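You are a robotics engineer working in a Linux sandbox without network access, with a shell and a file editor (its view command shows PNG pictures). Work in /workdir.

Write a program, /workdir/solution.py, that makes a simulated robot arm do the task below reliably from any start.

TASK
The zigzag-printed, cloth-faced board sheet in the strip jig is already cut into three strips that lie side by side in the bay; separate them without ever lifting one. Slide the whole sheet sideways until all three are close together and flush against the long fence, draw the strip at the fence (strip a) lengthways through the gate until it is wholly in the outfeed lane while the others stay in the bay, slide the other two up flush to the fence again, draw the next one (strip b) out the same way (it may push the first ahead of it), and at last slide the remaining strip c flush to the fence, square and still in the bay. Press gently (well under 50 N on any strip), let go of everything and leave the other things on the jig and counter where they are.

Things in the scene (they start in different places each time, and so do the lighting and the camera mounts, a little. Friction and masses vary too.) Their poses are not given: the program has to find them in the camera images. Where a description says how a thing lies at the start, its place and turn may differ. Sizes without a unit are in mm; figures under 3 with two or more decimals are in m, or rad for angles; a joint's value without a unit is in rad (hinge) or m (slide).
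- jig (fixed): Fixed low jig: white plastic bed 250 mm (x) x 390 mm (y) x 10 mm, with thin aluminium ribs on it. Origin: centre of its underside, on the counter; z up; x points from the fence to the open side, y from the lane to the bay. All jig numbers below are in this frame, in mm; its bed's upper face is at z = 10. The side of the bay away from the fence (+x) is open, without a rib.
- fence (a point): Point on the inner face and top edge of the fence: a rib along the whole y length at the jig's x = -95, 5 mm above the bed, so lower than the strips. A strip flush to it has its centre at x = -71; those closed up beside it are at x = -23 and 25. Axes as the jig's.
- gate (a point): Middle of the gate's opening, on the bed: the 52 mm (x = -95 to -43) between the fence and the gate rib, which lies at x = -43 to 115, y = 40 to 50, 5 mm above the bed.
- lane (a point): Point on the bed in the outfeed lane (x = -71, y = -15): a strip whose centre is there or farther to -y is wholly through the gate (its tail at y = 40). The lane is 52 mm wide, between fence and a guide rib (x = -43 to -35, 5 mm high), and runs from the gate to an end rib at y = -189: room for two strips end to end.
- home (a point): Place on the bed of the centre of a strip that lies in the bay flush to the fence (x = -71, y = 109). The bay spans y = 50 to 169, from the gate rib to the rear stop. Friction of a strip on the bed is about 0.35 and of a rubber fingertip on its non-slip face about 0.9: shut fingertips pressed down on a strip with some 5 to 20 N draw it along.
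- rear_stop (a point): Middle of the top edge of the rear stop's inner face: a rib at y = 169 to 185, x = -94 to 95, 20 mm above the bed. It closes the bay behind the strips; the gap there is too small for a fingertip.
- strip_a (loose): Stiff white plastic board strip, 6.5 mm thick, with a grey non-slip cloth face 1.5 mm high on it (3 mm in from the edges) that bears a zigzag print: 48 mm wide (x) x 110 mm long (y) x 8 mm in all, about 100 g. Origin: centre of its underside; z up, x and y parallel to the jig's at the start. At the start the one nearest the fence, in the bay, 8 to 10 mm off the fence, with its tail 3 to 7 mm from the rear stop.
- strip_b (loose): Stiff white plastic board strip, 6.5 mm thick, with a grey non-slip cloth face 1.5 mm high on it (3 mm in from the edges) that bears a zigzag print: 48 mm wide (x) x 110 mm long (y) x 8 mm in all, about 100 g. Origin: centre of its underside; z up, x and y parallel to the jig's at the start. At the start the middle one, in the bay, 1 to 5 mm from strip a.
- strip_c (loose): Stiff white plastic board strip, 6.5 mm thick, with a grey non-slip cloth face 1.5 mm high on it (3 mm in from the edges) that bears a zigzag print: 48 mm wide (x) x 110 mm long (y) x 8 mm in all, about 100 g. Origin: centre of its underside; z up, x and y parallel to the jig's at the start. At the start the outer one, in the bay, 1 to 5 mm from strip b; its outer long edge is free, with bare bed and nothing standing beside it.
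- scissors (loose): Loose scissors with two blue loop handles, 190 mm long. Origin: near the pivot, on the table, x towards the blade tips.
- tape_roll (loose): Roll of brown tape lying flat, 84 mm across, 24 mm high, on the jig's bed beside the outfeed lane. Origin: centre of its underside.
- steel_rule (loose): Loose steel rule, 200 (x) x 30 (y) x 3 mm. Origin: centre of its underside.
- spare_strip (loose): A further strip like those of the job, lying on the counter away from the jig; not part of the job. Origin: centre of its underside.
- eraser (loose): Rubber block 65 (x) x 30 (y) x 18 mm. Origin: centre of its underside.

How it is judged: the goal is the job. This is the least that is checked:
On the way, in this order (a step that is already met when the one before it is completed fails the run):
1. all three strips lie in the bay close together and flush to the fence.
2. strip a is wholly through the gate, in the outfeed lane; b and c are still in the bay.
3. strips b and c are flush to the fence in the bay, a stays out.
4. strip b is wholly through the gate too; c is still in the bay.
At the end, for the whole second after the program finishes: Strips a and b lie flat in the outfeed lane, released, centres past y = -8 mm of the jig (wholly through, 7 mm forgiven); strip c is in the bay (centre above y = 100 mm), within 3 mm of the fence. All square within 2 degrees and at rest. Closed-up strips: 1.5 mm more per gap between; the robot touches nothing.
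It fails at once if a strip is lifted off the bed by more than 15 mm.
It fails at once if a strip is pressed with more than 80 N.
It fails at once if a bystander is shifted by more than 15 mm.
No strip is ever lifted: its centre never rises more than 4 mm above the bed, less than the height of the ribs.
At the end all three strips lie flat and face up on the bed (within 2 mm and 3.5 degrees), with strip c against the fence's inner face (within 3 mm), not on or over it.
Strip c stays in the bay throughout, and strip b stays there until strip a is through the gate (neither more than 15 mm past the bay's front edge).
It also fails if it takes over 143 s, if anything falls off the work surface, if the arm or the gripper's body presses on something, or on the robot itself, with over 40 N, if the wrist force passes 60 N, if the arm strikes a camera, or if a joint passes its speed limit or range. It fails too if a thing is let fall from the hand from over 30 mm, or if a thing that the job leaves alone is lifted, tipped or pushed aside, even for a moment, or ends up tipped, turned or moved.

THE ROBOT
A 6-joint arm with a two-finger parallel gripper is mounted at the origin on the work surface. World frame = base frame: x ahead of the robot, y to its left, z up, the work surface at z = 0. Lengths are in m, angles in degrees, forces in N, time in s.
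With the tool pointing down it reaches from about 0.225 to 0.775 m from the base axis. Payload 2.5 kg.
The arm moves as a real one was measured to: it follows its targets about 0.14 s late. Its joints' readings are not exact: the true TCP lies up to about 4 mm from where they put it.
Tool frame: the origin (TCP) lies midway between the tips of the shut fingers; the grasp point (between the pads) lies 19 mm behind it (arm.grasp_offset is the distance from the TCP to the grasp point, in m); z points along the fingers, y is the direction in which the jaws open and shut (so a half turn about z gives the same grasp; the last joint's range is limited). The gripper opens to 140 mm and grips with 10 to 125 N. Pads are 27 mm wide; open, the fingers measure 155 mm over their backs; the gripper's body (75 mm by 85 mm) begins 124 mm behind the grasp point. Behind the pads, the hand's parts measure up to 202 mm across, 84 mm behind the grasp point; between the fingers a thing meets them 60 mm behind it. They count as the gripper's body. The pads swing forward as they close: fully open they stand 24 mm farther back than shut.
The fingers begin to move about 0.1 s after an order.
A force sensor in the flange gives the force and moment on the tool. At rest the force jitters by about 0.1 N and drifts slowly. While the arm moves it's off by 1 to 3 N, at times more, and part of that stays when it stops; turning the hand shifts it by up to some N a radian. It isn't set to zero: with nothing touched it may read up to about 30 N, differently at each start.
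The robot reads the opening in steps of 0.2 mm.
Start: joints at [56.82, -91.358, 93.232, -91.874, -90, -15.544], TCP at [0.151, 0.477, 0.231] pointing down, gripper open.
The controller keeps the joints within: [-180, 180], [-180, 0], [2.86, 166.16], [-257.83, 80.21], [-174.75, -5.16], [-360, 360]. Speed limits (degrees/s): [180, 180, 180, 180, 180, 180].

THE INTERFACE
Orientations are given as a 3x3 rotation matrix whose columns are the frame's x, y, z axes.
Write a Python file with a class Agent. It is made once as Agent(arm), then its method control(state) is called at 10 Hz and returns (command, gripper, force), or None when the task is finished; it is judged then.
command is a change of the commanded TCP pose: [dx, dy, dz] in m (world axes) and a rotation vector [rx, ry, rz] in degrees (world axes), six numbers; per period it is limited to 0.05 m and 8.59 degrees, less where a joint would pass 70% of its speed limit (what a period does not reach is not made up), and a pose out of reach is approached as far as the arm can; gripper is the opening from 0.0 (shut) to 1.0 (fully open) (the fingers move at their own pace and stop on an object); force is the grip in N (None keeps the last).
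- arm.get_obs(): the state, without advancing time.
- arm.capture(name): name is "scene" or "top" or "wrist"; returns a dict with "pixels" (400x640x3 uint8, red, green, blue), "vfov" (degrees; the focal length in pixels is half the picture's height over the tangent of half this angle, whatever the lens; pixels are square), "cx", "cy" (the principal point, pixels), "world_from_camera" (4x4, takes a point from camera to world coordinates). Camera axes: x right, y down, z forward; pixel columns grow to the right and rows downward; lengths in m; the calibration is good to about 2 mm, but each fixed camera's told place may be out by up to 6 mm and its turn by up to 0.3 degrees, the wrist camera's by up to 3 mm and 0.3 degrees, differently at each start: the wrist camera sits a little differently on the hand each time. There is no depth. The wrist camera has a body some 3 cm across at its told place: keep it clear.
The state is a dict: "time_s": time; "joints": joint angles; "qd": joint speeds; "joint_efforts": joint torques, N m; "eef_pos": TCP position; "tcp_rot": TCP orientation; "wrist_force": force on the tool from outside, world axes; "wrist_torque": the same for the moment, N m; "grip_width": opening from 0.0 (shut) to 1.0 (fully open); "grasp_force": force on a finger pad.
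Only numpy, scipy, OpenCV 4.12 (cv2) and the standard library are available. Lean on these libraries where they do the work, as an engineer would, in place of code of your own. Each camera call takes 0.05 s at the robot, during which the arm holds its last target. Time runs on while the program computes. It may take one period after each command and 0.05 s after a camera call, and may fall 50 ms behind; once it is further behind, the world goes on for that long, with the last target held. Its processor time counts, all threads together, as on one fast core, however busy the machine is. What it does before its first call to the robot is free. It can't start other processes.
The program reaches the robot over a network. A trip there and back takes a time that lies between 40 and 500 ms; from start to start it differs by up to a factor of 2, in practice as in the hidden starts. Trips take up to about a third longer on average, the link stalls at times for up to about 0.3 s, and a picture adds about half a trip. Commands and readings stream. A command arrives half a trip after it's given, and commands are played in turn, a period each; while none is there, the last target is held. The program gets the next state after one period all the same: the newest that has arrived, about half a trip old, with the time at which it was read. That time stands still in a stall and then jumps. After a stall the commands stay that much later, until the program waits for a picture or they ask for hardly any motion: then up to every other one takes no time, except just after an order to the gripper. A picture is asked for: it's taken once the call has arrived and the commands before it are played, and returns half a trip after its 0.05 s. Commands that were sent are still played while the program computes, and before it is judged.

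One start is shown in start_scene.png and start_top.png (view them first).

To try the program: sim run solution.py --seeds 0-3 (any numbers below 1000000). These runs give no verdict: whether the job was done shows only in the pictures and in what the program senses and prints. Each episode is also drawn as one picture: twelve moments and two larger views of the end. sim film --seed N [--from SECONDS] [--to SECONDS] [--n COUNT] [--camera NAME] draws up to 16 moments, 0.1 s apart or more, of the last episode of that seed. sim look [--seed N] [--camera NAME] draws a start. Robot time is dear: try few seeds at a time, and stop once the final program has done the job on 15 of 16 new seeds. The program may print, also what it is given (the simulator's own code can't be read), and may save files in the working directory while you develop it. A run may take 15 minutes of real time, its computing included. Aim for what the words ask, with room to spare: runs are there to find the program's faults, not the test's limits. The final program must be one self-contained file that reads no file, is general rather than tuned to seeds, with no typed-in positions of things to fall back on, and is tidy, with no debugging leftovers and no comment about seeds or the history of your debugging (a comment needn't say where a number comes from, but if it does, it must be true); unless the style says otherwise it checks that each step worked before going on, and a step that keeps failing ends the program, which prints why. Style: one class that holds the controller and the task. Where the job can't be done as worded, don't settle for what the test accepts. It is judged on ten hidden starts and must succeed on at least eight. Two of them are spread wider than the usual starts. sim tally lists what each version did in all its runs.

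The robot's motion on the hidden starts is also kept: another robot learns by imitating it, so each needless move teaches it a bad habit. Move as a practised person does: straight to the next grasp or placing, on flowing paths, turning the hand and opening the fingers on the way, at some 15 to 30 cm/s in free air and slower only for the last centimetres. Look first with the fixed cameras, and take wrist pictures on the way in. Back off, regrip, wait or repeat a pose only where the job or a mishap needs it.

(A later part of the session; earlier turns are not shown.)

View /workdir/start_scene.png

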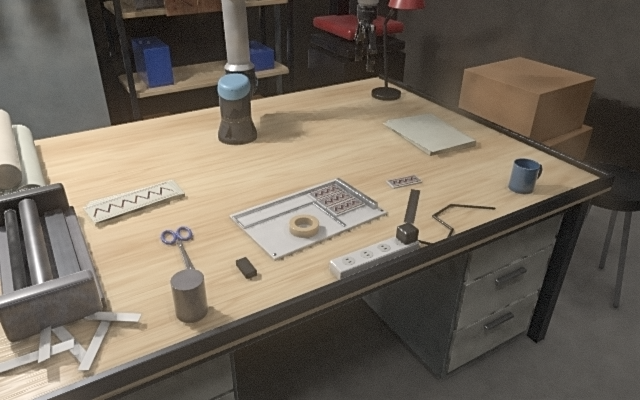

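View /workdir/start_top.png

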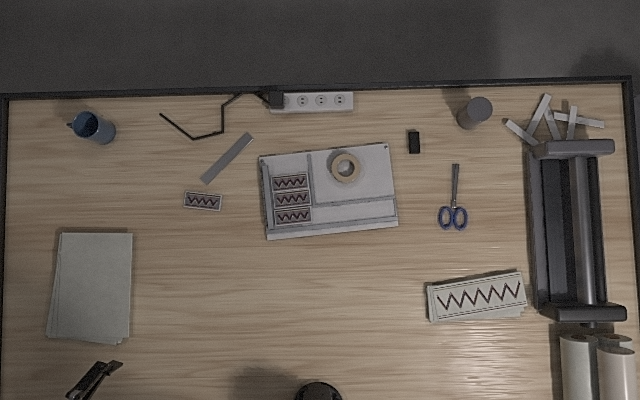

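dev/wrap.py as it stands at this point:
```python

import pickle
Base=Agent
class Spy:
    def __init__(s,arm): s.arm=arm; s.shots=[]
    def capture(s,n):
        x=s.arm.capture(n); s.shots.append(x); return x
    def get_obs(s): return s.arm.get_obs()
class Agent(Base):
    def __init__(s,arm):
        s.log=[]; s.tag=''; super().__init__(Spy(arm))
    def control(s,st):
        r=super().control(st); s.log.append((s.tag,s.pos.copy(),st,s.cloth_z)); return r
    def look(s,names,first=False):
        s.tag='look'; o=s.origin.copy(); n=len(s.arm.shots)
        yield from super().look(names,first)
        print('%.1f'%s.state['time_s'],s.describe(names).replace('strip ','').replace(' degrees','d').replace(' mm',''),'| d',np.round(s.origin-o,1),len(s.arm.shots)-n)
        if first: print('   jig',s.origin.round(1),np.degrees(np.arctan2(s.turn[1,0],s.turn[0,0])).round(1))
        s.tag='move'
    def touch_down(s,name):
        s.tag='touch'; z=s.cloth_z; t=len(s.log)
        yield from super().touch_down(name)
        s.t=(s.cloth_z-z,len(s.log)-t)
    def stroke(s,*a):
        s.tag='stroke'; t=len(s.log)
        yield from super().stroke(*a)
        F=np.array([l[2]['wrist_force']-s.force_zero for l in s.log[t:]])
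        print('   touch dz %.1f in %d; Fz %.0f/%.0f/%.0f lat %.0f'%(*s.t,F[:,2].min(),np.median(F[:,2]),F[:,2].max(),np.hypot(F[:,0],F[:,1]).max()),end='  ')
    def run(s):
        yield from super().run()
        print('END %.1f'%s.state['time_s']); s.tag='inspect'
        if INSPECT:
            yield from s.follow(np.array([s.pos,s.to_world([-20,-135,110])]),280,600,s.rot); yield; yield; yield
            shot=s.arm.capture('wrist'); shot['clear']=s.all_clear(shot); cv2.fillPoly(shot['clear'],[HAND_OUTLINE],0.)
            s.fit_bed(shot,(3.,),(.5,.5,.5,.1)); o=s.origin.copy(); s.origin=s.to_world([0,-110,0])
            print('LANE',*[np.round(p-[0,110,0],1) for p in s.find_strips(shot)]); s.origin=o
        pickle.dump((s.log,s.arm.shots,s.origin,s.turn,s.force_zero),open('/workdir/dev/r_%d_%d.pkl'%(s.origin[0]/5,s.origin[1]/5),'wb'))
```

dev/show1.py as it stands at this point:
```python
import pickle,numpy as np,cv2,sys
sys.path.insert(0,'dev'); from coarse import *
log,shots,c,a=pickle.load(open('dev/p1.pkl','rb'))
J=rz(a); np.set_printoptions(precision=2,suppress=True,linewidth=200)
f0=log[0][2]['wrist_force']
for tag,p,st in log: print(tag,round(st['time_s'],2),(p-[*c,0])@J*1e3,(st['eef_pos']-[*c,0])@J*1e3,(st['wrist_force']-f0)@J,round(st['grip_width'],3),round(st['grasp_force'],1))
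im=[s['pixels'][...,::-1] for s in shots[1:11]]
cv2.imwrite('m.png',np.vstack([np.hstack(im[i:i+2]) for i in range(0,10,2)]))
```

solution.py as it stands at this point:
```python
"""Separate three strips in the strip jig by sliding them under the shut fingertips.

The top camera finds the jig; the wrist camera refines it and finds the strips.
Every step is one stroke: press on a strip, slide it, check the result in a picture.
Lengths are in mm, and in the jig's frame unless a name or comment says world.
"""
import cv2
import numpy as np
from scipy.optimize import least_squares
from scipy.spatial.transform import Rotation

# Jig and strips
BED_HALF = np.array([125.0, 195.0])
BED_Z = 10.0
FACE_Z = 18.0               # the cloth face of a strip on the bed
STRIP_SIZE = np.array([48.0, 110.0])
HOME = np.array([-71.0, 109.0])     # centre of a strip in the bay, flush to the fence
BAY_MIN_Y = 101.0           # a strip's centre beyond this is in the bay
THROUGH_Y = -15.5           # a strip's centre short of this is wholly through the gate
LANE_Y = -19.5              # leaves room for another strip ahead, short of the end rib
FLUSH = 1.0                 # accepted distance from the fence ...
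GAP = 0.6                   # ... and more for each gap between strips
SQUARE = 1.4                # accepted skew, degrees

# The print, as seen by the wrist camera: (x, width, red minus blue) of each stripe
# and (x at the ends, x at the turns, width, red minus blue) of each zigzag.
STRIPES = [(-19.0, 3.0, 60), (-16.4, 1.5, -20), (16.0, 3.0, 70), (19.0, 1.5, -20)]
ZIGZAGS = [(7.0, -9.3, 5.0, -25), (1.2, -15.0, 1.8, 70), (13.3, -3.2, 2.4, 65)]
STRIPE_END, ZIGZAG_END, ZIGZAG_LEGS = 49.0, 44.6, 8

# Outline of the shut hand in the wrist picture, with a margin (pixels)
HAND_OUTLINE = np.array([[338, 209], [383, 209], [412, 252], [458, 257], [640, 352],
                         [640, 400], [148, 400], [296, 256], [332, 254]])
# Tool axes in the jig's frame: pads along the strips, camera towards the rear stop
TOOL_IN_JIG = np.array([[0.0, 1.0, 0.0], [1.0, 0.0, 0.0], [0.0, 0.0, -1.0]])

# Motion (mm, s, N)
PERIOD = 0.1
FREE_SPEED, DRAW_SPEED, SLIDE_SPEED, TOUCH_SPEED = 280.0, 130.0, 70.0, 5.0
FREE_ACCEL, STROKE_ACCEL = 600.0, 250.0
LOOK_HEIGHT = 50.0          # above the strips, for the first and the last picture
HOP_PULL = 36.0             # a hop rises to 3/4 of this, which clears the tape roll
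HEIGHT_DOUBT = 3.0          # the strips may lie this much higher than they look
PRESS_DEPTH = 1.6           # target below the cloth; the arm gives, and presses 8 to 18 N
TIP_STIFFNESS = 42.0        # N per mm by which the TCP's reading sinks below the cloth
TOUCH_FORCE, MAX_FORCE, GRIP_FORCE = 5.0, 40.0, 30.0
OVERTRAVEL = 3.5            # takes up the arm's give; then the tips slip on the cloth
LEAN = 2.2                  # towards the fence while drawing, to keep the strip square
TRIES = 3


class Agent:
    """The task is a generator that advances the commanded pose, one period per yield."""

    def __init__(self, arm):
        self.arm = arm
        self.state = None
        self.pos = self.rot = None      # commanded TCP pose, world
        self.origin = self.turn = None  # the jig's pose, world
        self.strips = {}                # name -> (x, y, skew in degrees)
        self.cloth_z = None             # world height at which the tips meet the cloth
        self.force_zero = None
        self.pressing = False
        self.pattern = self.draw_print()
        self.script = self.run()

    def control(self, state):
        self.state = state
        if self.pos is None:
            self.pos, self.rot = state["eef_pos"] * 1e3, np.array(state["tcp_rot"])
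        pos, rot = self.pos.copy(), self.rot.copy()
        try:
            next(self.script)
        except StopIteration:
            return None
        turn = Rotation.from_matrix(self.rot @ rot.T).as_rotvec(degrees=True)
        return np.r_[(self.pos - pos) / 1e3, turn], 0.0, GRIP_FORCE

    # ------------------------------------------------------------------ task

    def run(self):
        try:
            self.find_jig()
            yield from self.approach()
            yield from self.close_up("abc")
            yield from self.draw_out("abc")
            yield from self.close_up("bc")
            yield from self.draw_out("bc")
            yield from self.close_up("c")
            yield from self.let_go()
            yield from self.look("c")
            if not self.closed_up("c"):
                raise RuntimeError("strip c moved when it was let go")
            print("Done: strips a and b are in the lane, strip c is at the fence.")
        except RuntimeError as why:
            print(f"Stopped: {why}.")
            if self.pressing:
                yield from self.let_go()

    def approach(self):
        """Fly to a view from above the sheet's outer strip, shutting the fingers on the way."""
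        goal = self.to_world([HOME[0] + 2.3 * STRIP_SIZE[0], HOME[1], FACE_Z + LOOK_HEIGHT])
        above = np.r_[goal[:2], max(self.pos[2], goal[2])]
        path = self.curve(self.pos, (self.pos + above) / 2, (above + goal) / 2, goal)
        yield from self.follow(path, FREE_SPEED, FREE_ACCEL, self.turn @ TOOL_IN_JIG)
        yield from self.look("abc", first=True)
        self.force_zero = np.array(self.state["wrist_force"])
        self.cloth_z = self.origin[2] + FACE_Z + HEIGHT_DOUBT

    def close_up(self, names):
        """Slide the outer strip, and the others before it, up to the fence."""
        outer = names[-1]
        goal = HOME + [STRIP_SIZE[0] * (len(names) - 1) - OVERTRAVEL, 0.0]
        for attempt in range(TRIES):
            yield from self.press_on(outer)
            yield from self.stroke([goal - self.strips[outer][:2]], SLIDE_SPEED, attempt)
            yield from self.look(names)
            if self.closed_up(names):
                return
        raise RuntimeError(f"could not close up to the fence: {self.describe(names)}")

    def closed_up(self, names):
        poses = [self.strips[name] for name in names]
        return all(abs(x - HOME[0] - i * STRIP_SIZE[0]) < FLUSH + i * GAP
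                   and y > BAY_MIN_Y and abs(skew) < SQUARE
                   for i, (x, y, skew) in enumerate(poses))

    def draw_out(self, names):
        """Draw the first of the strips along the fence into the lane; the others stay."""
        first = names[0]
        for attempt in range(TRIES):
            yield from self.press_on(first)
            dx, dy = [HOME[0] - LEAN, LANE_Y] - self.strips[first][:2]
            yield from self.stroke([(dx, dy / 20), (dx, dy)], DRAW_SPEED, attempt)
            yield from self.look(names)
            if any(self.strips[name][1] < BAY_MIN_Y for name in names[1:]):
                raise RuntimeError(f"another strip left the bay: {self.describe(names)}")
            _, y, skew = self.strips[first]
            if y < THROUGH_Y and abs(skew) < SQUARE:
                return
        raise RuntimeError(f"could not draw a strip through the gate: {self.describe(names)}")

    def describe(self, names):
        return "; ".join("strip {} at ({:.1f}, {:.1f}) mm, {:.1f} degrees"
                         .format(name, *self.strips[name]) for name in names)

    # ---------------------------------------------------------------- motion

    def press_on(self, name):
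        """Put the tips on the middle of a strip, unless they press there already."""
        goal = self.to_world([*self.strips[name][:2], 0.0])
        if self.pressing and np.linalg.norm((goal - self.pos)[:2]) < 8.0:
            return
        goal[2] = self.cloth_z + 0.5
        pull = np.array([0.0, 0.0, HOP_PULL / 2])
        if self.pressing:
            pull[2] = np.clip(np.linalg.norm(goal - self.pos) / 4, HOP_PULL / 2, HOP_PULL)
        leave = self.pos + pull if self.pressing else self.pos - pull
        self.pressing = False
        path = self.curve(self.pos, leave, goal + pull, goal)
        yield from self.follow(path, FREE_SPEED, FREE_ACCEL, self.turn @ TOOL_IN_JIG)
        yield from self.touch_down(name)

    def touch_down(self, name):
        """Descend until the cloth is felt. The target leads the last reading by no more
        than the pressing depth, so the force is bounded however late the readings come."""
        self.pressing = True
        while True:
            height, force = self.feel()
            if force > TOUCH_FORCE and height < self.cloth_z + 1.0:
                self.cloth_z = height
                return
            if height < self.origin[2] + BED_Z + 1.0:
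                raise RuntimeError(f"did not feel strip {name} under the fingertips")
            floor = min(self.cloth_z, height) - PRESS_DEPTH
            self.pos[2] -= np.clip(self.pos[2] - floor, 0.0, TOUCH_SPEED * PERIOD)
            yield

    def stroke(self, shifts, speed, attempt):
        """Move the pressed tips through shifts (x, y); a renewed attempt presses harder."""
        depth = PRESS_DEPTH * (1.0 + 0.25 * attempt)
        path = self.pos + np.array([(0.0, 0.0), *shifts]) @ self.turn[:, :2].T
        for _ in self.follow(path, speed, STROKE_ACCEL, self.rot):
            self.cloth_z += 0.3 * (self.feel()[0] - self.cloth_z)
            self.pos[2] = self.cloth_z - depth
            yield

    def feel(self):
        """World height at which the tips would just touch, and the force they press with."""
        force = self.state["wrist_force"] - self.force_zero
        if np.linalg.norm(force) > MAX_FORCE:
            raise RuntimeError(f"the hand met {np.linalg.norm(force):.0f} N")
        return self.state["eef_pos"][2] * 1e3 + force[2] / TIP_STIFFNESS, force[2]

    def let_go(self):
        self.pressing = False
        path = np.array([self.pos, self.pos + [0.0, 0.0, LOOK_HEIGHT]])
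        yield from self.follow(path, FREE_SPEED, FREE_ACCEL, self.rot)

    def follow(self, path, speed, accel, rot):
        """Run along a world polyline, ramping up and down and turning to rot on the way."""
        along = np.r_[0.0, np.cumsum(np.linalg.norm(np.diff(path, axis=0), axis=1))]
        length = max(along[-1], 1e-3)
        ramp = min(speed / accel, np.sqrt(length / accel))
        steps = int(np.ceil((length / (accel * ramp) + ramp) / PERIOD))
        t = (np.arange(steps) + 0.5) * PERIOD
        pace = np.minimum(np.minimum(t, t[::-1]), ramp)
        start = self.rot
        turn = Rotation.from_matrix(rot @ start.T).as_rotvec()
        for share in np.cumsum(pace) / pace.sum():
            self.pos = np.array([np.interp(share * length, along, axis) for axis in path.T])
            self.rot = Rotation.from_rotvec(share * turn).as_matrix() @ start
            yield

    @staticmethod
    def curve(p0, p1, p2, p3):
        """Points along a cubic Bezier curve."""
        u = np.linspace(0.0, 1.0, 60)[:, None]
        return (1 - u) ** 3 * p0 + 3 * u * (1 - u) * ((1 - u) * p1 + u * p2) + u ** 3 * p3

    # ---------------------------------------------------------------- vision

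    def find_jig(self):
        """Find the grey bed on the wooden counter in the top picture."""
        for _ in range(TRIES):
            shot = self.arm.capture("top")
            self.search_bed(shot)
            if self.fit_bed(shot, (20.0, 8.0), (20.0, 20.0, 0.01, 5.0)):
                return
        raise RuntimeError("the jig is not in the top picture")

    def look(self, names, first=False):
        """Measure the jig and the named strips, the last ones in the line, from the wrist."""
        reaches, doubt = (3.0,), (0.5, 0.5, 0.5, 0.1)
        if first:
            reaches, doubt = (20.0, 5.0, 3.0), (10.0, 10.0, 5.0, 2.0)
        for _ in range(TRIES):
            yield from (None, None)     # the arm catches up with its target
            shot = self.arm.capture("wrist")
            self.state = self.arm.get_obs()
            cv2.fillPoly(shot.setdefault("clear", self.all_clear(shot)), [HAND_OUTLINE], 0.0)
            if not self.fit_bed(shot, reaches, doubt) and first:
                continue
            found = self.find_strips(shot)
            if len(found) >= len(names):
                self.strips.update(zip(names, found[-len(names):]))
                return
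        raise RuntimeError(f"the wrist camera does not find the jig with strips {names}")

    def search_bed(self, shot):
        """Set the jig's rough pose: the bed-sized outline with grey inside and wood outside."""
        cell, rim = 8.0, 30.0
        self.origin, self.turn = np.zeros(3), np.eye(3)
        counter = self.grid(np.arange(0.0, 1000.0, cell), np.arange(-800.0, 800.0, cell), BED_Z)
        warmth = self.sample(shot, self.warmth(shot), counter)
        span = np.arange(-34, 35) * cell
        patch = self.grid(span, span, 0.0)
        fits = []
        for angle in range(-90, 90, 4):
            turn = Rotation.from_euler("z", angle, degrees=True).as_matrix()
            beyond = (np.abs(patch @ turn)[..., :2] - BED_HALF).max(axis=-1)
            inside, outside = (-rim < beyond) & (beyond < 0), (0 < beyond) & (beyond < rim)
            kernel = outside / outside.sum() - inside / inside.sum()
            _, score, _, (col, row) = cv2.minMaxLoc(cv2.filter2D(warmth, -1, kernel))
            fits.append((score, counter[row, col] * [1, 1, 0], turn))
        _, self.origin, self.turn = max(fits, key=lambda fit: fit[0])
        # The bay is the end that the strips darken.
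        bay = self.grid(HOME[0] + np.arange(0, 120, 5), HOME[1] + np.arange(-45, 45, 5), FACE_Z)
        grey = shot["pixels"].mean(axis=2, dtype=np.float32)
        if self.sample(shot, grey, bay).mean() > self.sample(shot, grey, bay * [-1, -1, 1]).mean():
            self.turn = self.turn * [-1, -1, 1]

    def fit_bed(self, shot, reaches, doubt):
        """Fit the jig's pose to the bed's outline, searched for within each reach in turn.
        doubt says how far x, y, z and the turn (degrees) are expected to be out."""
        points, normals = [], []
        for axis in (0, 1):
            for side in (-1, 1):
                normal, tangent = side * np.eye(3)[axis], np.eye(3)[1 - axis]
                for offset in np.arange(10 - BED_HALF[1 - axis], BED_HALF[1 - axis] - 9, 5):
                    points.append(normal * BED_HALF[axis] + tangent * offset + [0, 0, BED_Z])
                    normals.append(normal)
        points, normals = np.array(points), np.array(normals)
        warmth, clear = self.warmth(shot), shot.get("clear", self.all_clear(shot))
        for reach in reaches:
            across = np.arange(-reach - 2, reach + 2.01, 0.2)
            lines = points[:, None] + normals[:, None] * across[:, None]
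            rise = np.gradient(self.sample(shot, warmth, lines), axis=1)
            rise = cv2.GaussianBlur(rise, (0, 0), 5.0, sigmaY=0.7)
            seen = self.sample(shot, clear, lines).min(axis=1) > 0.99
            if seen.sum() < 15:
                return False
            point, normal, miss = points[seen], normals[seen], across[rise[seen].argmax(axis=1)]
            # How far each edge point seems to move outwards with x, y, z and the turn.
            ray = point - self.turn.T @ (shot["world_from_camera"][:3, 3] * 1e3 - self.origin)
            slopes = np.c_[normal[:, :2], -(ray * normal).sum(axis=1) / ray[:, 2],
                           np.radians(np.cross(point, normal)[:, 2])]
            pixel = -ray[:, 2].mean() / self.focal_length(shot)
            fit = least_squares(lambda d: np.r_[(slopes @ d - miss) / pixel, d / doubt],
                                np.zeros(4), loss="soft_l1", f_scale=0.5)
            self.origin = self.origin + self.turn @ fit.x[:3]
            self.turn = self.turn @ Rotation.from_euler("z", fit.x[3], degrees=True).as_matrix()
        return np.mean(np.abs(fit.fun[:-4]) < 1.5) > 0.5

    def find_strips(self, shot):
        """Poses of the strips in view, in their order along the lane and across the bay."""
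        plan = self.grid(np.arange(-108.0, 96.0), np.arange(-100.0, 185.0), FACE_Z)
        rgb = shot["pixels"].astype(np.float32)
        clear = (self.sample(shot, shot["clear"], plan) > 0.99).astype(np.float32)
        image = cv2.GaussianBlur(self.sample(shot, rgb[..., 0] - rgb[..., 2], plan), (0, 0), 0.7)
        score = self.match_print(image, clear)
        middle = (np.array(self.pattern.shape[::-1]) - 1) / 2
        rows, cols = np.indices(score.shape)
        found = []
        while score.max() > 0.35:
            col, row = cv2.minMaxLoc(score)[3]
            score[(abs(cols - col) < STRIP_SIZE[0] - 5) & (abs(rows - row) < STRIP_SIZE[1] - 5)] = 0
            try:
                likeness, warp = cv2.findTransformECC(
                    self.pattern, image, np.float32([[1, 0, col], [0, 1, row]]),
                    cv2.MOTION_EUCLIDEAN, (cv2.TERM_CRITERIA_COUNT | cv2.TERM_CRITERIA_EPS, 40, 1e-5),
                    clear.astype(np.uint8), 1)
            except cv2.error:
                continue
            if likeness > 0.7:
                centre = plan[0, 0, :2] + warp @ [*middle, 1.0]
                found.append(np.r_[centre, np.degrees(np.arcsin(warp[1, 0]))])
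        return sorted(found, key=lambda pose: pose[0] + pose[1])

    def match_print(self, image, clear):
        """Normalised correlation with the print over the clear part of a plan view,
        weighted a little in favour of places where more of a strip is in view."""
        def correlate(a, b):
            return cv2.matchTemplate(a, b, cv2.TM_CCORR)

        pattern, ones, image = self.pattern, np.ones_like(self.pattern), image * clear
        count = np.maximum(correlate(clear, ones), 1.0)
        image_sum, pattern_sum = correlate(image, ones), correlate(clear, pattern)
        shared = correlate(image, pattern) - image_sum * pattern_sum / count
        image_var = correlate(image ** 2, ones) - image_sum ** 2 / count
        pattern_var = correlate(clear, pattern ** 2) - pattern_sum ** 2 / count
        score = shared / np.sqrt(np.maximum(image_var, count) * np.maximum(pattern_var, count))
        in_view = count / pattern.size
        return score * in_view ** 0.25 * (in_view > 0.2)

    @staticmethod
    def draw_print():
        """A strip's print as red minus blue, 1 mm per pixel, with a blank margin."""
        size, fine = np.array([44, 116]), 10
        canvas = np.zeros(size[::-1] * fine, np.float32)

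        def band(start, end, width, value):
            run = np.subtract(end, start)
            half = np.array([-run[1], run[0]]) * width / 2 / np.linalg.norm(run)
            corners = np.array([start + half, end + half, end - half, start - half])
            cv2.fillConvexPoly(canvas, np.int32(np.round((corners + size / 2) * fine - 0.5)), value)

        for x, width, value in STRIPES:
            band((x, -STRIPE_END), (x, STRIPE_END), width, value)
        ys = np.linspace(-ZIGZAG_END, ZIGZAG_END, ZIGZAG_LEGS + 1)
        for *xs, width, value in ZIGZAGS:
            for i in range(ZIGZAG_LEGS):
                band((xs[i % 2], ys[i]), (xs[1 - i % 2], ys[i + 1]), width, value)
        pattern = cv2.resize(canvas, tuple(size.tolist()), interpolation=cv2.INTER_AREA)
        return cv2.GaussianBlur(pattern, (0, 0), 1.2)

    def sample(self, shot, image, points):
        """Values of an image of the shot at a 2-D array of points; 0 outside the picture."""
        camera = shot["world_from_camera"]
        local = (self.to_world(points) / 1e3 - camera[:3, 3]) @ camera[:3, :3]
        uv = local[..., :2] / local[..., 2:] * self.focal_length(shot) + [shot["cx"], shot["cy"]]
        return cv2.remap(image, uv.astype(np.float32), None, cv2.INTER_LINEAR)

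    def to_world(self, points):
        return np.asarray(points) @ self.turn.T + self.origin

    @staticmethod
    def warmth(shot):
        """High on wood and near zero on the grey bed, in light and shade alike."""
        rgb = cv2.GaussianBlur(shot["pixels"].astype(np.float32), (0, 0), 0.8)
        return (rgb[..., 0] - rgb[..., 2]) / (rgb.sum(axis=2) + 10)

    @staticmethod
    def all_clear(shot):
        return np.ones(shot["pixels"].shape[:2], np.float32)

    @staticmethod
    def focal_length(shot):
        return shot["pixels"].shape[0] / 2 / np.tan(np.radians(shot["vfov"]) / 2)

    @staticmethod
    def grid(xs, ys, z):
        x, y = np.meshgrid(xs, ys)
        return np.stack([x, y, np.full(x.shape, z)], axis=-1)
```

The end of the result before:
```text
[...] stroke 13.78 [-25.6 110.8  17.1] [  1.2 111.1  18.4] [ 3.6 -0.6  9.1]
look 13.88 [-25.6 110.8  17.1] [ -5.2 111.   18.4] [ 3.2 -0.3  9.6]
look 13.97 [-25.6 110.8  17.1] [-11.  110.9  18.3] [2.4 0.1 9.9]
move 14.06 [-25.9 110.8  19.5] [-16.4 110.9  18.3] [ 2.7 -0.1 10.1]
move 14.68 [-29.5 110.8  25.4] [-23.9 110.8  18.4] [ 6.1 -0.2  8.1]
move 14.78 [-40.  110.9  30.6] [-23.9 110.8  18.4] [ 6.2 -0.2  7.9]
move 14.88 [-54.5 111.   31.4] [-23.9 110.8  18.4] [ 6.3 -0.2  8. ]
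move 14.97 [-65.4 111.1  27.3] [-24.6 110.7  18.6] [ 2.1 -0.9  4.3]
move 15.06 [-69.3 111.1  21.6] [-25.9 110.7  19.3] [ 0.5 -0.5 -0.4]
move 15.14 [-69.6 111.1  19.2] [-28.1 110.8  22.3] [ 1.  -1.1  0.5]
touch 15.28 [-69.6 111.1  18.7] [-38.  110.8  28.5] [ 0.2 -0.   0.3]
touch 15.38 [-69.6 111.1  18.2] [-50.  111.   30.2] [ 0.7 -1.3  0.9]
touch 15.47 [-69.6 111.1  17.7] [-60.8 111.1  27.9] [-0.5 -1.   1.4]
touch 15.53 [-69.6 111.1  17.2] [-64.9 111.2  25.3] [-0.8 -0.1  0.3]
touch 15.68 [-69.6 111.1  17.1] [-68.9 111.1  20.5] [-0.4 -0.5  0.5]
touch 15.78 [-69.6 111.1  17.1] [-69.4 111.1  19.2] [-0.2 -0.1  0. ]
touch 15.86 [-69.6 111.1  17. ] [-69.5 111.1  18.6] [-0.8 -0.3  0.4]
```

```bash
cd /workdir; python3 - <<'E'
s=open('solution.py').read()
def rep(a,b):
    global s
    assert s.count(a)==1,a
    s=s.replace(a,b)
rep('''        while True:
            height, force = self.feel()
            if force > TOUCH_FORCE and height < self.cloth_z + 1.0:
                self.cloth_z = height
                return
            if height < self.origin[2] + BED_Z + 1.0:
                raise RuntimeError(f"did not feel strip {name} under the fingertips")
''','''        for _ in range(round(TOUCH_TIME / PERIOD)):
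            height, force = self.feel()
            # A late reading may still show the last press, or the way here.
            arrived = np.linalg.norm(self.state["eef_pos"] * 1e3 - self.pos) < 4.0
            if arrived and force > TOUCH_FORCE:
                self.cloth_z = height
                return
            if height < self.origin[2] + BED_Z + 1.0:
                break
''')
rep('''TOUCH_SPEED * PERIOD)
            yield
''','''TOUCH_SPEED * PERIOD)
            yield
        raise RuntimeError(f"did not feel strip {name} under the fingertips")
''')
rep("OVERTRAVEL = 3.5 ","TOUCH_TIME = 10.0\nOVERTRAVEL = 3.5 ")
rep("LANE_Y = -19.5 ","LANE_Y = -20.5 ")
rep("presses 8 to 18 N","presses some 7 to 20 N")
rep('''shot = self.arm.capture("top")''','''shot = self.capture("top")''')
rep('''            shot = self.arm.capture("wrist")
            self.state = self.arm.get_obs()
            cv2.fillPoly(shot.setdefault("clear", self.all_clear(shot)), [HAND_OUTLINE], 0.0)
''','''            shot = self.capture("wrist")
''')
rep('''    def search_bed(self''','''    def capture(self, camera):
        """A picture, with its warmth (high on wood, near zero on the grey bed, in light
        and shade alike) and a mask of the part that the hand leaves clear."""
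        shot = dict(self.arm.capture(camera))
        self.state = self.arm.get_obs()
        rgb = cv2.GaussianBlur(shot["pixels"].astype(np.float32), (0, 0), 0.8)
        shot["warmth"] = (rgb[..., 0] - rgb[..., 2]) / (rgb.sum(axis=2) + 10)
        shot["clear"] = np.ones(rgb.shape[:2], np.float32)
        if camera == "wrist":
            cv2.fillPoly(shot["clear"], [HAND_OUTLINE], 0.0)
        return shot

    def search_bed(self''')
rep("self.sample(shot, self.warmth(shot), counter)",'self.sample(shot, shot["warmth"], counter)')
rep('''        warmth, clear = self.warmth(shot), shot.get("clear", self.all_clear(shot))
''','''        before, fitted = (self.origin, self.turn), False
''')
rep("self.sample(shot, warmth, lines)",'self.sample(shot, shot["warmth"], lines)')
rep("self.sample(shot, clear, lines)",'self.sample(shot, shot["clear"], lines)')
rep('''            if seen.sum() < 15:
                return False
''','''            if seen.sum() < 15:
                break
''')
rep('''        return np.mean(np.abs(fit.fun[:-4]) < 1.5) > 0.5
''','''            fitted = np.mean(np.abs(fit.fun[:-4]) < 1.5) > 0.5
        if not fitted:
            self.origin, self.turn = before
        return fitted
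''')
rep('''are expected to be out."""''','''are expected to be out.
        Returns whether most of the outline agrees; if not, the pose stays as it was."""''')
i=s.index('    @staticmethod\n    def warmth'); j=s.index('    @staticmethod\n    def focal_length')
s=s[:i]+s[j:]
open('solution.py','w').write(s)
w=open('dev/wrap.py').read()
w=w.replace("shot=s.arm.capture('wrist'); shot['clear']=s.all_clear(shot); cv2.fillPoly(shot['clear'],[HAND_OUTLINE],0.)","shot=s.capture('wrist')").replace("import pickle\n","import pickle\nnp.set_printoptions(suppress=True)\n")
open('dev/wrap.py','w').write(w)
E
mkdir -p dev/tops; for s in $(seq 100 139); do f=$(sim look --seed $s --camera top | awk '{print $2}'); mv $f dev/tops/$s.png; done
cat > dev/tops.py <<'E'
import pickle,numpy as np,cv2,sys,glob
sys.path.insert(0,'.'); from solution import *
s=pickle.load(open('dev/p1.pkl','rb'))[1][0]
class Arm:
    def capture(_,n): return s
    def get_obs(_): return None
A=Agent(Arm()); out=[]
for f in sorted(glob.glob('dev/tops/*.png')):
    s['pixels']=cv2.imread(f)[...,::-1].copy(); A.find_jig()
    print(f[-7:-4],A.origin.round(),np.degrees(np.arctan2(A.turn[1,0],A.turn[0,0])).round(1))
    out.append(A.sample(s,s['pixels'],A.grid(np.arange(-160,160,2.),np.arange(230,-230,-2.),10.))[...,::-1])
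cv2.imwrite('m.png',np.vstack([np.hstack(out[i:i+10]) for i in range(0,40,10)]))
E
python3 dev/tops.py | paste - - 
```

View /workdir/m.png

```text
100 [597.  80.   0.] -3.8	101 [561.  92.   0.] 1.1
102 [571. -61.   0.] -0.4	103 [ 646. -134.    0.] 14.8
104 [547.  53.   0.] 9.4	105 [635.  40.  -0.] 5.0
106 [557. -59.   0.] 1.4	107 [636. -13.  -0.] 9.0
108 [581. -59.   0.] 0.1	109 [588.  92.   0.] -0.4
110 [635.  66.  -0.] 2.2	111 [622. -60.  -0.] 12.5
112 [578.  22.   0.] -9.0	113 [594. -71.  -0.] 6.7
114 [532.  80.   0.] 8.9	115 [614. 135.  -0.] 13.3
116 [560. -22.   0.] 17.1	117 [ 647. -154.    0.] -0.3
118 [555. -79.  -0.] 16.7	119 [514.  -3.   0.] -5.9
120 [528.  70.   0.] -2.3	121 [627. -16.   0.] -1.5
122 [588.  74.   0.] 17.5	123 [493. -36.   0.] -5.4
124 [607.  95.   0.] 11.1	125 [641.  63.  -0.] -6.8
126 [576.  25.  -0.] 17.3	127 [ 536. -162.    0.] 16.0
128 [572.  70.  -0.] 1.2	129 [599. -66.   0.] 7.9
130 [495.  20.   0.] -0.8	131 [614. -41.  -0.] 3.3
132 [ 592. -104.   -0.] 19.0	133 [648.  72.   0.] 7.2
134 [ 614. -102.    0.] 12.0	135 [524.  15.   0.] 0.1
136 [ 537. -128.    0.] 0.2	137 [503.  61.  -0.] 7.7
138 [598. -26.   0.] 15.2	139 [608. 111.   0.] -8.8
```

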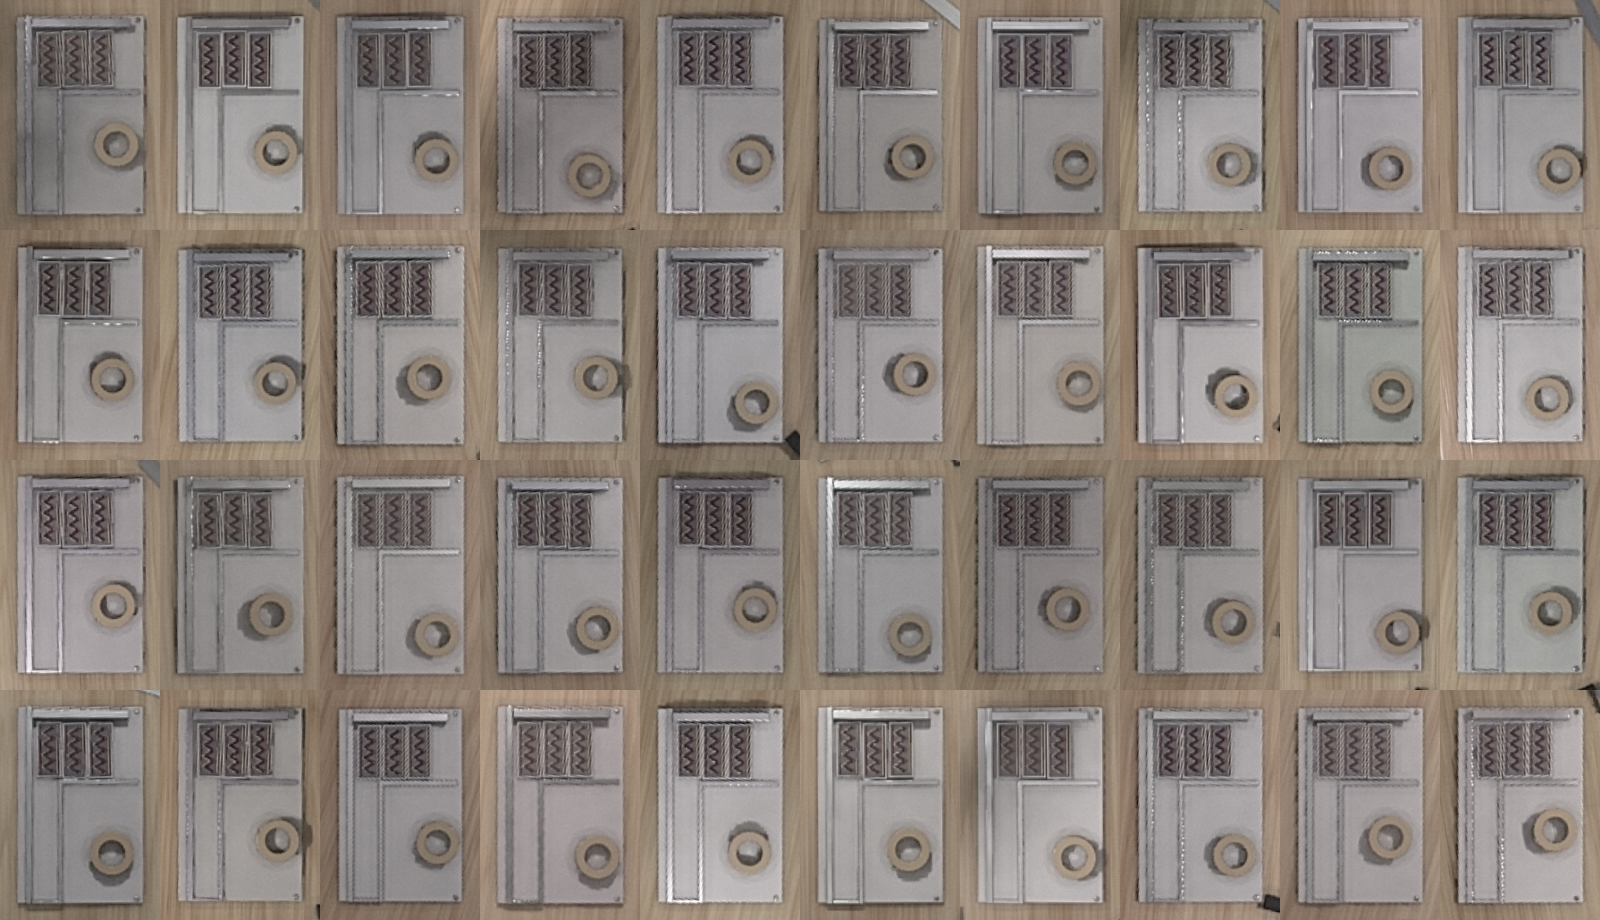

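```bash
cd /workdir; (cat solution.py dev/wrap.py; echo "INSPECT=True") > dev/dev.py
(cat dev/dev.py; cat <<'E'
Mid=Agent
class Agent(Mid):
    n=0
    def stroke(s,shifts,speed,attempt):
        s.n+=1
        if attempt==0 and s.n in (1,3,5):
            shifts=[np.array(x)*.5 for x in shifts]
            yield from super().stroke(shifts,speed,attempt)
            if s.n>1:   # emulate a slip: move the hand on without the strip
                p=s.pos.copy(); q=p+s.turn[:,:2]@shifts[-1]*.6; u=np.array([0,0,8.])
                yield from s.follow(np.array([p,p+u,q+u,q+u/3]),100,400,s.rot)
        else: yield from super().stroke(shifts,speed,attempt)
E
) > dev/fault.py
for s in 130 133 127 115 103; do sim run dev/dev.py --seeds $s | grep -v -e drawn -e '1 run' -e printed; done; sim run dev/fault.py --seeds 118
```

```text
seed 130: ran (26.01 s, 0.16 s of it while the program computed)
  peaks (forces smoothed over 0.04 s; joint_speed as a share of its limit): {'wrist_N': 23.52, 'joint_speed': 0.24}
    3.6 a at (-62.3, 108.1), -0.0d; b at (-11.1, 106.2), 0.2d; c at (40.1, 106.9), -0.1d | d [ 6.2 -0.9  0. ] 1
       jig [518.5  35.6   0. ] 0.5
       touch dz -0.7 in 8; Fz 8/11/17 lat 4  6.3 a at (-71.6, 109.2), -0.0d; b at (-23.2, 107.6), -0.1d; c at (25.5, 108.5), 0.4d | d [-0.3  0.1 -0.1] 1
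       touch dz -0.4 in 7; Fz 9/16/21 lat 6  10.3 a at (-69.7, -19.6), 0.2d; b at (-21.9, 108.6), 0.1d; c at (26.6, 109.7), 0.3d | d [-0.9 -0.   0. ] 1
       touch dz 0.4 in 6; Fz 9/10/22 lat 7  13.9 b at (-71.3, 106.9), -0.1d; c at (-22.6, 107.8), 0.6d | d [1.2 0.2 0.4] 1
       touch dz -0.2 in 7; Fz 11/17/22 lat 6  17.6 b at (-70.0, -19.9), 0.3d; c at (-22.0, 108.7), 0.2d | d [-1.1 -0.   0. ] 1
       touch dz 0.2 in 6; Fz 8/11/22 lat 7  21.1 c at (-70.6, 108.0), 0.5d | d [ 0.8  0.2 -0. ] 1
    22.4 c at (-71.0, 108.1), 0.1d | d [0.4 0.  0.8] 1
    Done: strips a and b are in the lane, strip c is at the fence.
    END 22.4
    LANE [ -70.4 -127.7   -0.2] [-70.9 -17.1   0. ]
seed 133: ran (28.07 s, 0.07 s of it while the program computed)
  peaks (forces smoothed over 0.04 s; joint_speed as a share of its limit): {'wrist_N': 19.54, 'joint_speed': 0.22}
    4.1 a at (-62.5, 107.2), 0.3d; b at (-11.6, 108.7), 0.0d; c at (38.7, 108.4), -0.0d | d [-4.6  1.   2.9] 1
       jig [656.9  80.7   2.9] 5.1
       touch dz -3.0 in 19; Fz 7/12/14 lat 5  7.9 a at (-71.4, 107.7), 0.2d; b at (-23.2, 109.1), 0.1d; c at (25.4, 108.9), 0.5d | d [-0.2 -0.1 -0. ] 1
       touch dz -0.5 in 8; Fz 9/11/18 lat 7  12.0 a at (-70.6, -20.2), 0.3d; b at (-22.1, 109.2), 0.1d; c at (26.2, 109.3), 0.2d | d [-0.3 -0.   0. ] 1
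       touch dz 0.5 in 6; Fz 7/8/18 lat 7  15.6 b at (-71.3, 109.1), -0.0d; c at (-22.8, 108.9), 0.4d | d [ 0.4 -0.2  0.2] 1
       touch dz -0.2 in 7; Fz 7/11/17 lat 9  19.4 b at (-70.6, -19.7), 0.4d; c at (-22.2, 109.3), 0.0d | d [-0.4 -0.   0. ] 1
       touch dz 0.3 in 7; Fz 6/9/18 lat 7  23.0 c at (-70.5, 108.7), 0.4d | d [ 0.1  0.  -0. ] 1
    24.4 c at (-70.8, 108.8), 0.1d | d [0.2 0.2 0.6] 1
    Done: strips a and b are in the lane, strip c is at the fence.
    END 24.4
    LANE [ -70.9 -128.     0. ] [-70.9 -17.6   0.1]
seed 127: ran (29.37 s, 0.21 s of it while the program computed)
  peaks (forces smoothed over 0.04 s; joint_speed as a share of its limit): {'wrist_N': 25.12, 'joint_speed': 0.28}
    4.5 a at (-62.7, 108.9), 0.2d; b at (-11.8, 106.8), -0.2d; c at (41.2, 108.3), 0.4d | d [-2.2 -2.8 -0. ] 1
       jig [ 544.7 -145.3   -0. ] 14.7
       touch dz -0.7 in 9; Fz 6/11/15 lat 5  7.6 a at (-71.1, 109.2), -0.0d; b at (-22.7, 107.1), -0.1d; c at (26.1, 108.2), 0.6d | d [-0.1  0.  -0.3] 1
       touch dz -0.3 in 9; Fz 13/18/24 lat 8  11.9 a at (-70.2, -20.5), 0.4d; b at (-21.7, 107.8), 0.3d; c at (26.3, 109.2), 0.4d | d [-0.6 -0.2  0. ] 1
       touch dz 0.3 in 7; Fz 6/13/23 lat 6  15.9 b at (-70.7, 106.6), -0.1d; c at (-21.9, 107.4), 0.6d | d [ 0.5  0.1 -0.3] 1
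       touch dz -0.2 in 8; Fz 7/18/23 lat 10  20.0 b at (-70.1, -20.3), 0.4d; c at (-21.6, 108.3), 0.4d | d [-0.6 -0.1  0. ] 1
       touch dz 0.2 in 8; Fz 11/19/24 lat 7  23.9 c at (-70.0, 107.1), 0.6d | d [ 0.4  0.1 -0. ] 1
    25.4 c at (-70.2, 107.2), 0.2d | d [-0.1 -0.   0.1] 1
    Done: strips a and b are in the lane, strip c is at the fence.
    END 25.4
    LANE [ -70.5 -128.9   -0.1] [-70.4 -18.3   0.1]
seed 115: ran (27.32 s, 0.07 s of it while the program computed)
  peaks (forces smoothed over 0.04 s; joint_speed as a share of its limit): {'wrist_N': 19.63, 'joint_speed': 0.25}
    3.9 a at (-63.1, 107.3), -0.0d; b at (-12.1, 108.6), -0.3d; c at (39.5, 107.0), 0.3d | d [ 3.3  6.4 -0.7] 1
       jig [625.1 126.9  -0.7] 12.1
       touch dz 0.5 in 6; Fz 6/15/17 lat 5  6.5 a at (-71.1, 108.1), 0.2d; b at (-22.9, 109.5), 0.1d; c at (25.6, 108.5), 0.5d | d [-0.2  0.  -0.4] 1
       touch dz -0.5 in 8; Fz 6/12/16 lat 7  10.7 a at (-70.3, -20.3), 0.3d; b at (-21.8, 109.7), 0.1d; c at (26.4, 108.9), 0.2d | d [-0.6 -0.1  0. ] 1
       touch dz 0.5 in 6; Fz 6/10/19 lat 5  14.4 b at (-70.9, 109.7), -0.0d; c at (-22.3, 108.7), 0.6d | d [0.5 0.1 0.3] 1
       touch dz -0.2 in 8; Fz 9/13/18 lat 9  18.4 b at (-70.2, -19.6), 0.5d; c at (-22.0, 109.1), 0.1d | d [-0.4 -0.1  0. ] 1
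       touch dz 0.3 in 7; Fz 9/13/19 lat 5  22.1 c at (-70.1, 108.7), 0.5d | d [ 0.2 -0.  -0. ] 1
    23.5 c at (-70.3, 108.9), 0.3d | d [0.1 0.1 0.7] 1
    Done: strips a and b are in the lane, strip c is at the fence.
    END 23.5
    LANE [ -70.5 -128.7    0. ] [-70.5 -18.5   0.1]
seed 103: ran (27.57 s, 0.22 s of it while the program computed)
  peaks (forces smoothed over 0.04 s; joint_speed as a share of its limit): {'wrist_N': 22.39, 'joint_speed': 0.26}
    4.4 a at (-61.9, 106.7), 0.1d; b at (-11.1, 108.1), 0.2d; c at (39.4, 110.1), 0.0d | d [ 1.  -8.3  1.9] 1
       jig [ 634.5 -136.6    1.9] 13.1
       touch dz -2.2 in 14; Fz 8/11/15 lat 5  7.8 a at (-71.1, 106.5), -0.2d; b at (-22.9, 107.7), -0.2d; c at (25.6, 109.0), 0.2d | d [-0.2  0.  -0.3] 1
       touch dz -0.4 in 7; Fz 6/15/18 lat 8  11.6 a at (-70.5, -20.3), 0.3d; b at (-22.2, 108.0), 0.1d; c at (25.9, 109.5), 0.1d | d [-0.5 -0.1  0. ] 1
       touch dz 0.4 in 6; Fz 8/9/20 lat 7  15.2 b at (-71.0, 107.0), -0.0d; c at (-22.5, 108.2), 0.4d | d [ 0.5  0.1 -0.1] 1
       touch dz -0.2 in 7; Fz 12/14/21 lat 9  19.0 b at (-70.4, -19.8), 0.3d; c at (-22.1, 108.7), 0.2d | d [-0.6 -0.1  0. ] 1
       touch dz 0.2 in 6; Fz 9/10/21 lat 7  22.6 c at (-70.3, 107.9), 0.4d | d [ 0.2  0.  -0. ] 1
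    23.9 c at (-70.5, 108.1), 0.3d | d [ 0.3 -0.2  0.8] 1
    Done: strips a and b are in the lane, strip c is at the fence.
    END 23.9
    LANE [ -70.8 -129.1   -0. ] [-70.7 -18.6   0. ]
seed 118: ran (38.38 s, 0.42 s of it while the program computed)
  peaks (forces smoothed over 0.04 s; joint_speed as a share of its limit): {'wrist_N': 27.0, 'joint_speed': 0.28}
  printed:
    4.5 a at (-62.7, 109.9), 0.2d; b at (-12.1, 107.9), 0.0d; c at (39.5, 109.7), 0.3d | d [ 1.  -1.2 -0.3] 1
       jig [555.7 -93.4  -0.3] 16.9
       touch dz -0.4 in 9; Fz 8/13/14 lat 5  7.4 a at (-64.6, 110.1), -0.0d; b at (-16.2, 107.8), 0.1d; c at (32.4, 108.9), 0.3d | d [-0.2  0.2 -0.1] 1
       touch dz -0.4 in 9; Fz 11/11/16 lat 4  9.0 a at (-71.3, 109.9), -0.0d; b at (-23.0, 107.7), -0.0d; c at (25.9, 108.7), 0.7d | d [-0.1 -0.  -0.1] 1
       touch dz -0.3 in 9; Fz 11/21/25 lat 8  13.8 a at (-70.7, 44.8), 0.2d; b at (-21.7, 107.8), 0.4d; c at (26.6, 109.0), 0.6d | d [ 0.2  0.1 -0. ] 1
       touch dz -0.0 in 8; Fz 7/23/25 lat 9  17.3 a at (-70.6, -20.5), 0.3d; b at (-22.0, 108.0), 0.4d; c at (26.2, 109.3), 0.6d | d [-0.2 -0.1  0. ] 1
       touch dz 0.2 in 8; Fz 10/21/22 lat 6  21.6 b at (-47.5, 107.7), 0.0d; c at (1.1, 108.4), 0.4d | d [ 0.6 -0.1  0.3] 1
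       touch dz -0.1 in 8; Fz 8/19/20 lat 6  24.5 b at (-71.2, 108.1), -0.1d; c at (-22.6, 108.3), 0.3d | d [-0.3 -0.1 -0.2] 1
       touch dz -0.2 in 9; Fz 13/18/24 lat 8  28.7 b at (-70.5, -20.8), 0.4d; c at (-21.9, 109.0), 0.4d | d [-0.1 -0.   0. ] 1
       touch dz 0.2 in 8; Fz 9/16/24 lat 7  32.8 c at (-70.5, 107.6), 0.4d | d [ 0.  -0.2 -0. ] 1
    34.3 c at (-70.7, 107.7), 0.2d | d [ 0.3 -0.1  0.6] 1
    Done: strips a and b are in the lane, strip c is at the fence.
    END 34.3
    LANE [ -71.  -129.1   -0.1] [-70.8 -18.3  -0. ]
seed 118 drawn, picture: /workdir/pics/film_11_118.png
1 run
```

```bash
cd /workdir; cat > dev/lane.py <<'E'
import pickle,numpy as np,cv2,sys,glob
sys.path.insert(0,'.'); from solution import *
A=Agent(None); out=[]
for f in ['dev/r_103_7.pkl']+sorted(glob.glob('dev/r_13*.pkl'))[:1]:
    log,shots,A.origin,A.turn,fz=pickle.load(open(f,'rb')); print(f)
    out.append(np.hstack([A.sample(s,s['pixels'],A.grid(np.arange(-130,-20,.2),np.arange(y,y-90,-.2),15.))[...,::-1] for s,y in ((shots[5],85),(shots[-1],-120))]))
cv2.imwrite('m.png',np.vstack(out))
E
ls dev/r_*; python3 dev/lane.py
```

View /workdir/m.png

```text
dev/r_103_6.pkl
dev/r_108_-29.pkl
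dev/r_111_-19.pkl
dev/r_116_0.pkl
dev/r_119_-10.pkl
dev/r_124_25.pkl
dev/r_126_-27.pkl
dev/r_131_15.pkl
Traceback (most recent call last):
  File "/workdir/dev/lane.py", line 5, in <module>
    log,shots,A.origin,A.turn,fz=pickle.load(open(f,'rb')); print(f)
                                             ~~~~^^^^^^^^
FileNotFoundError: [Errno 2] No such file or directory: 'dev/r_103_7.pkl'
```

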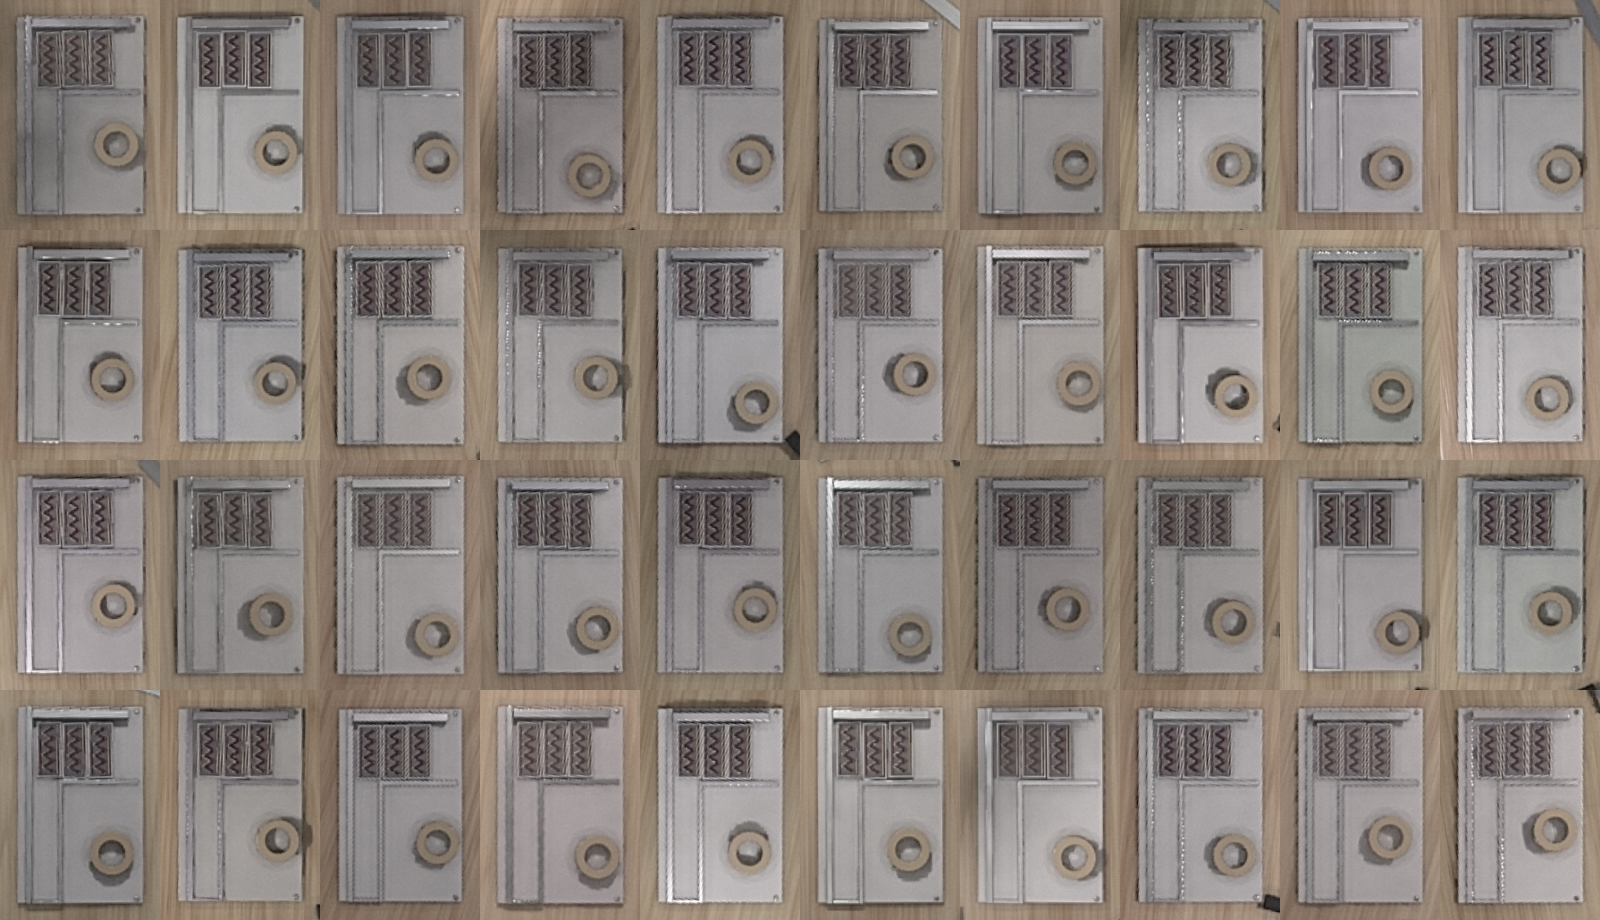

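```bash
cd /workdir; sed -i 's/r_103_7/r_103_6/' dev/lane.py; python3 dev/lane.py
```

View /workdir/m.png

```text
dev/r_103_6.pkl
dev/r_131_15.pkl
```

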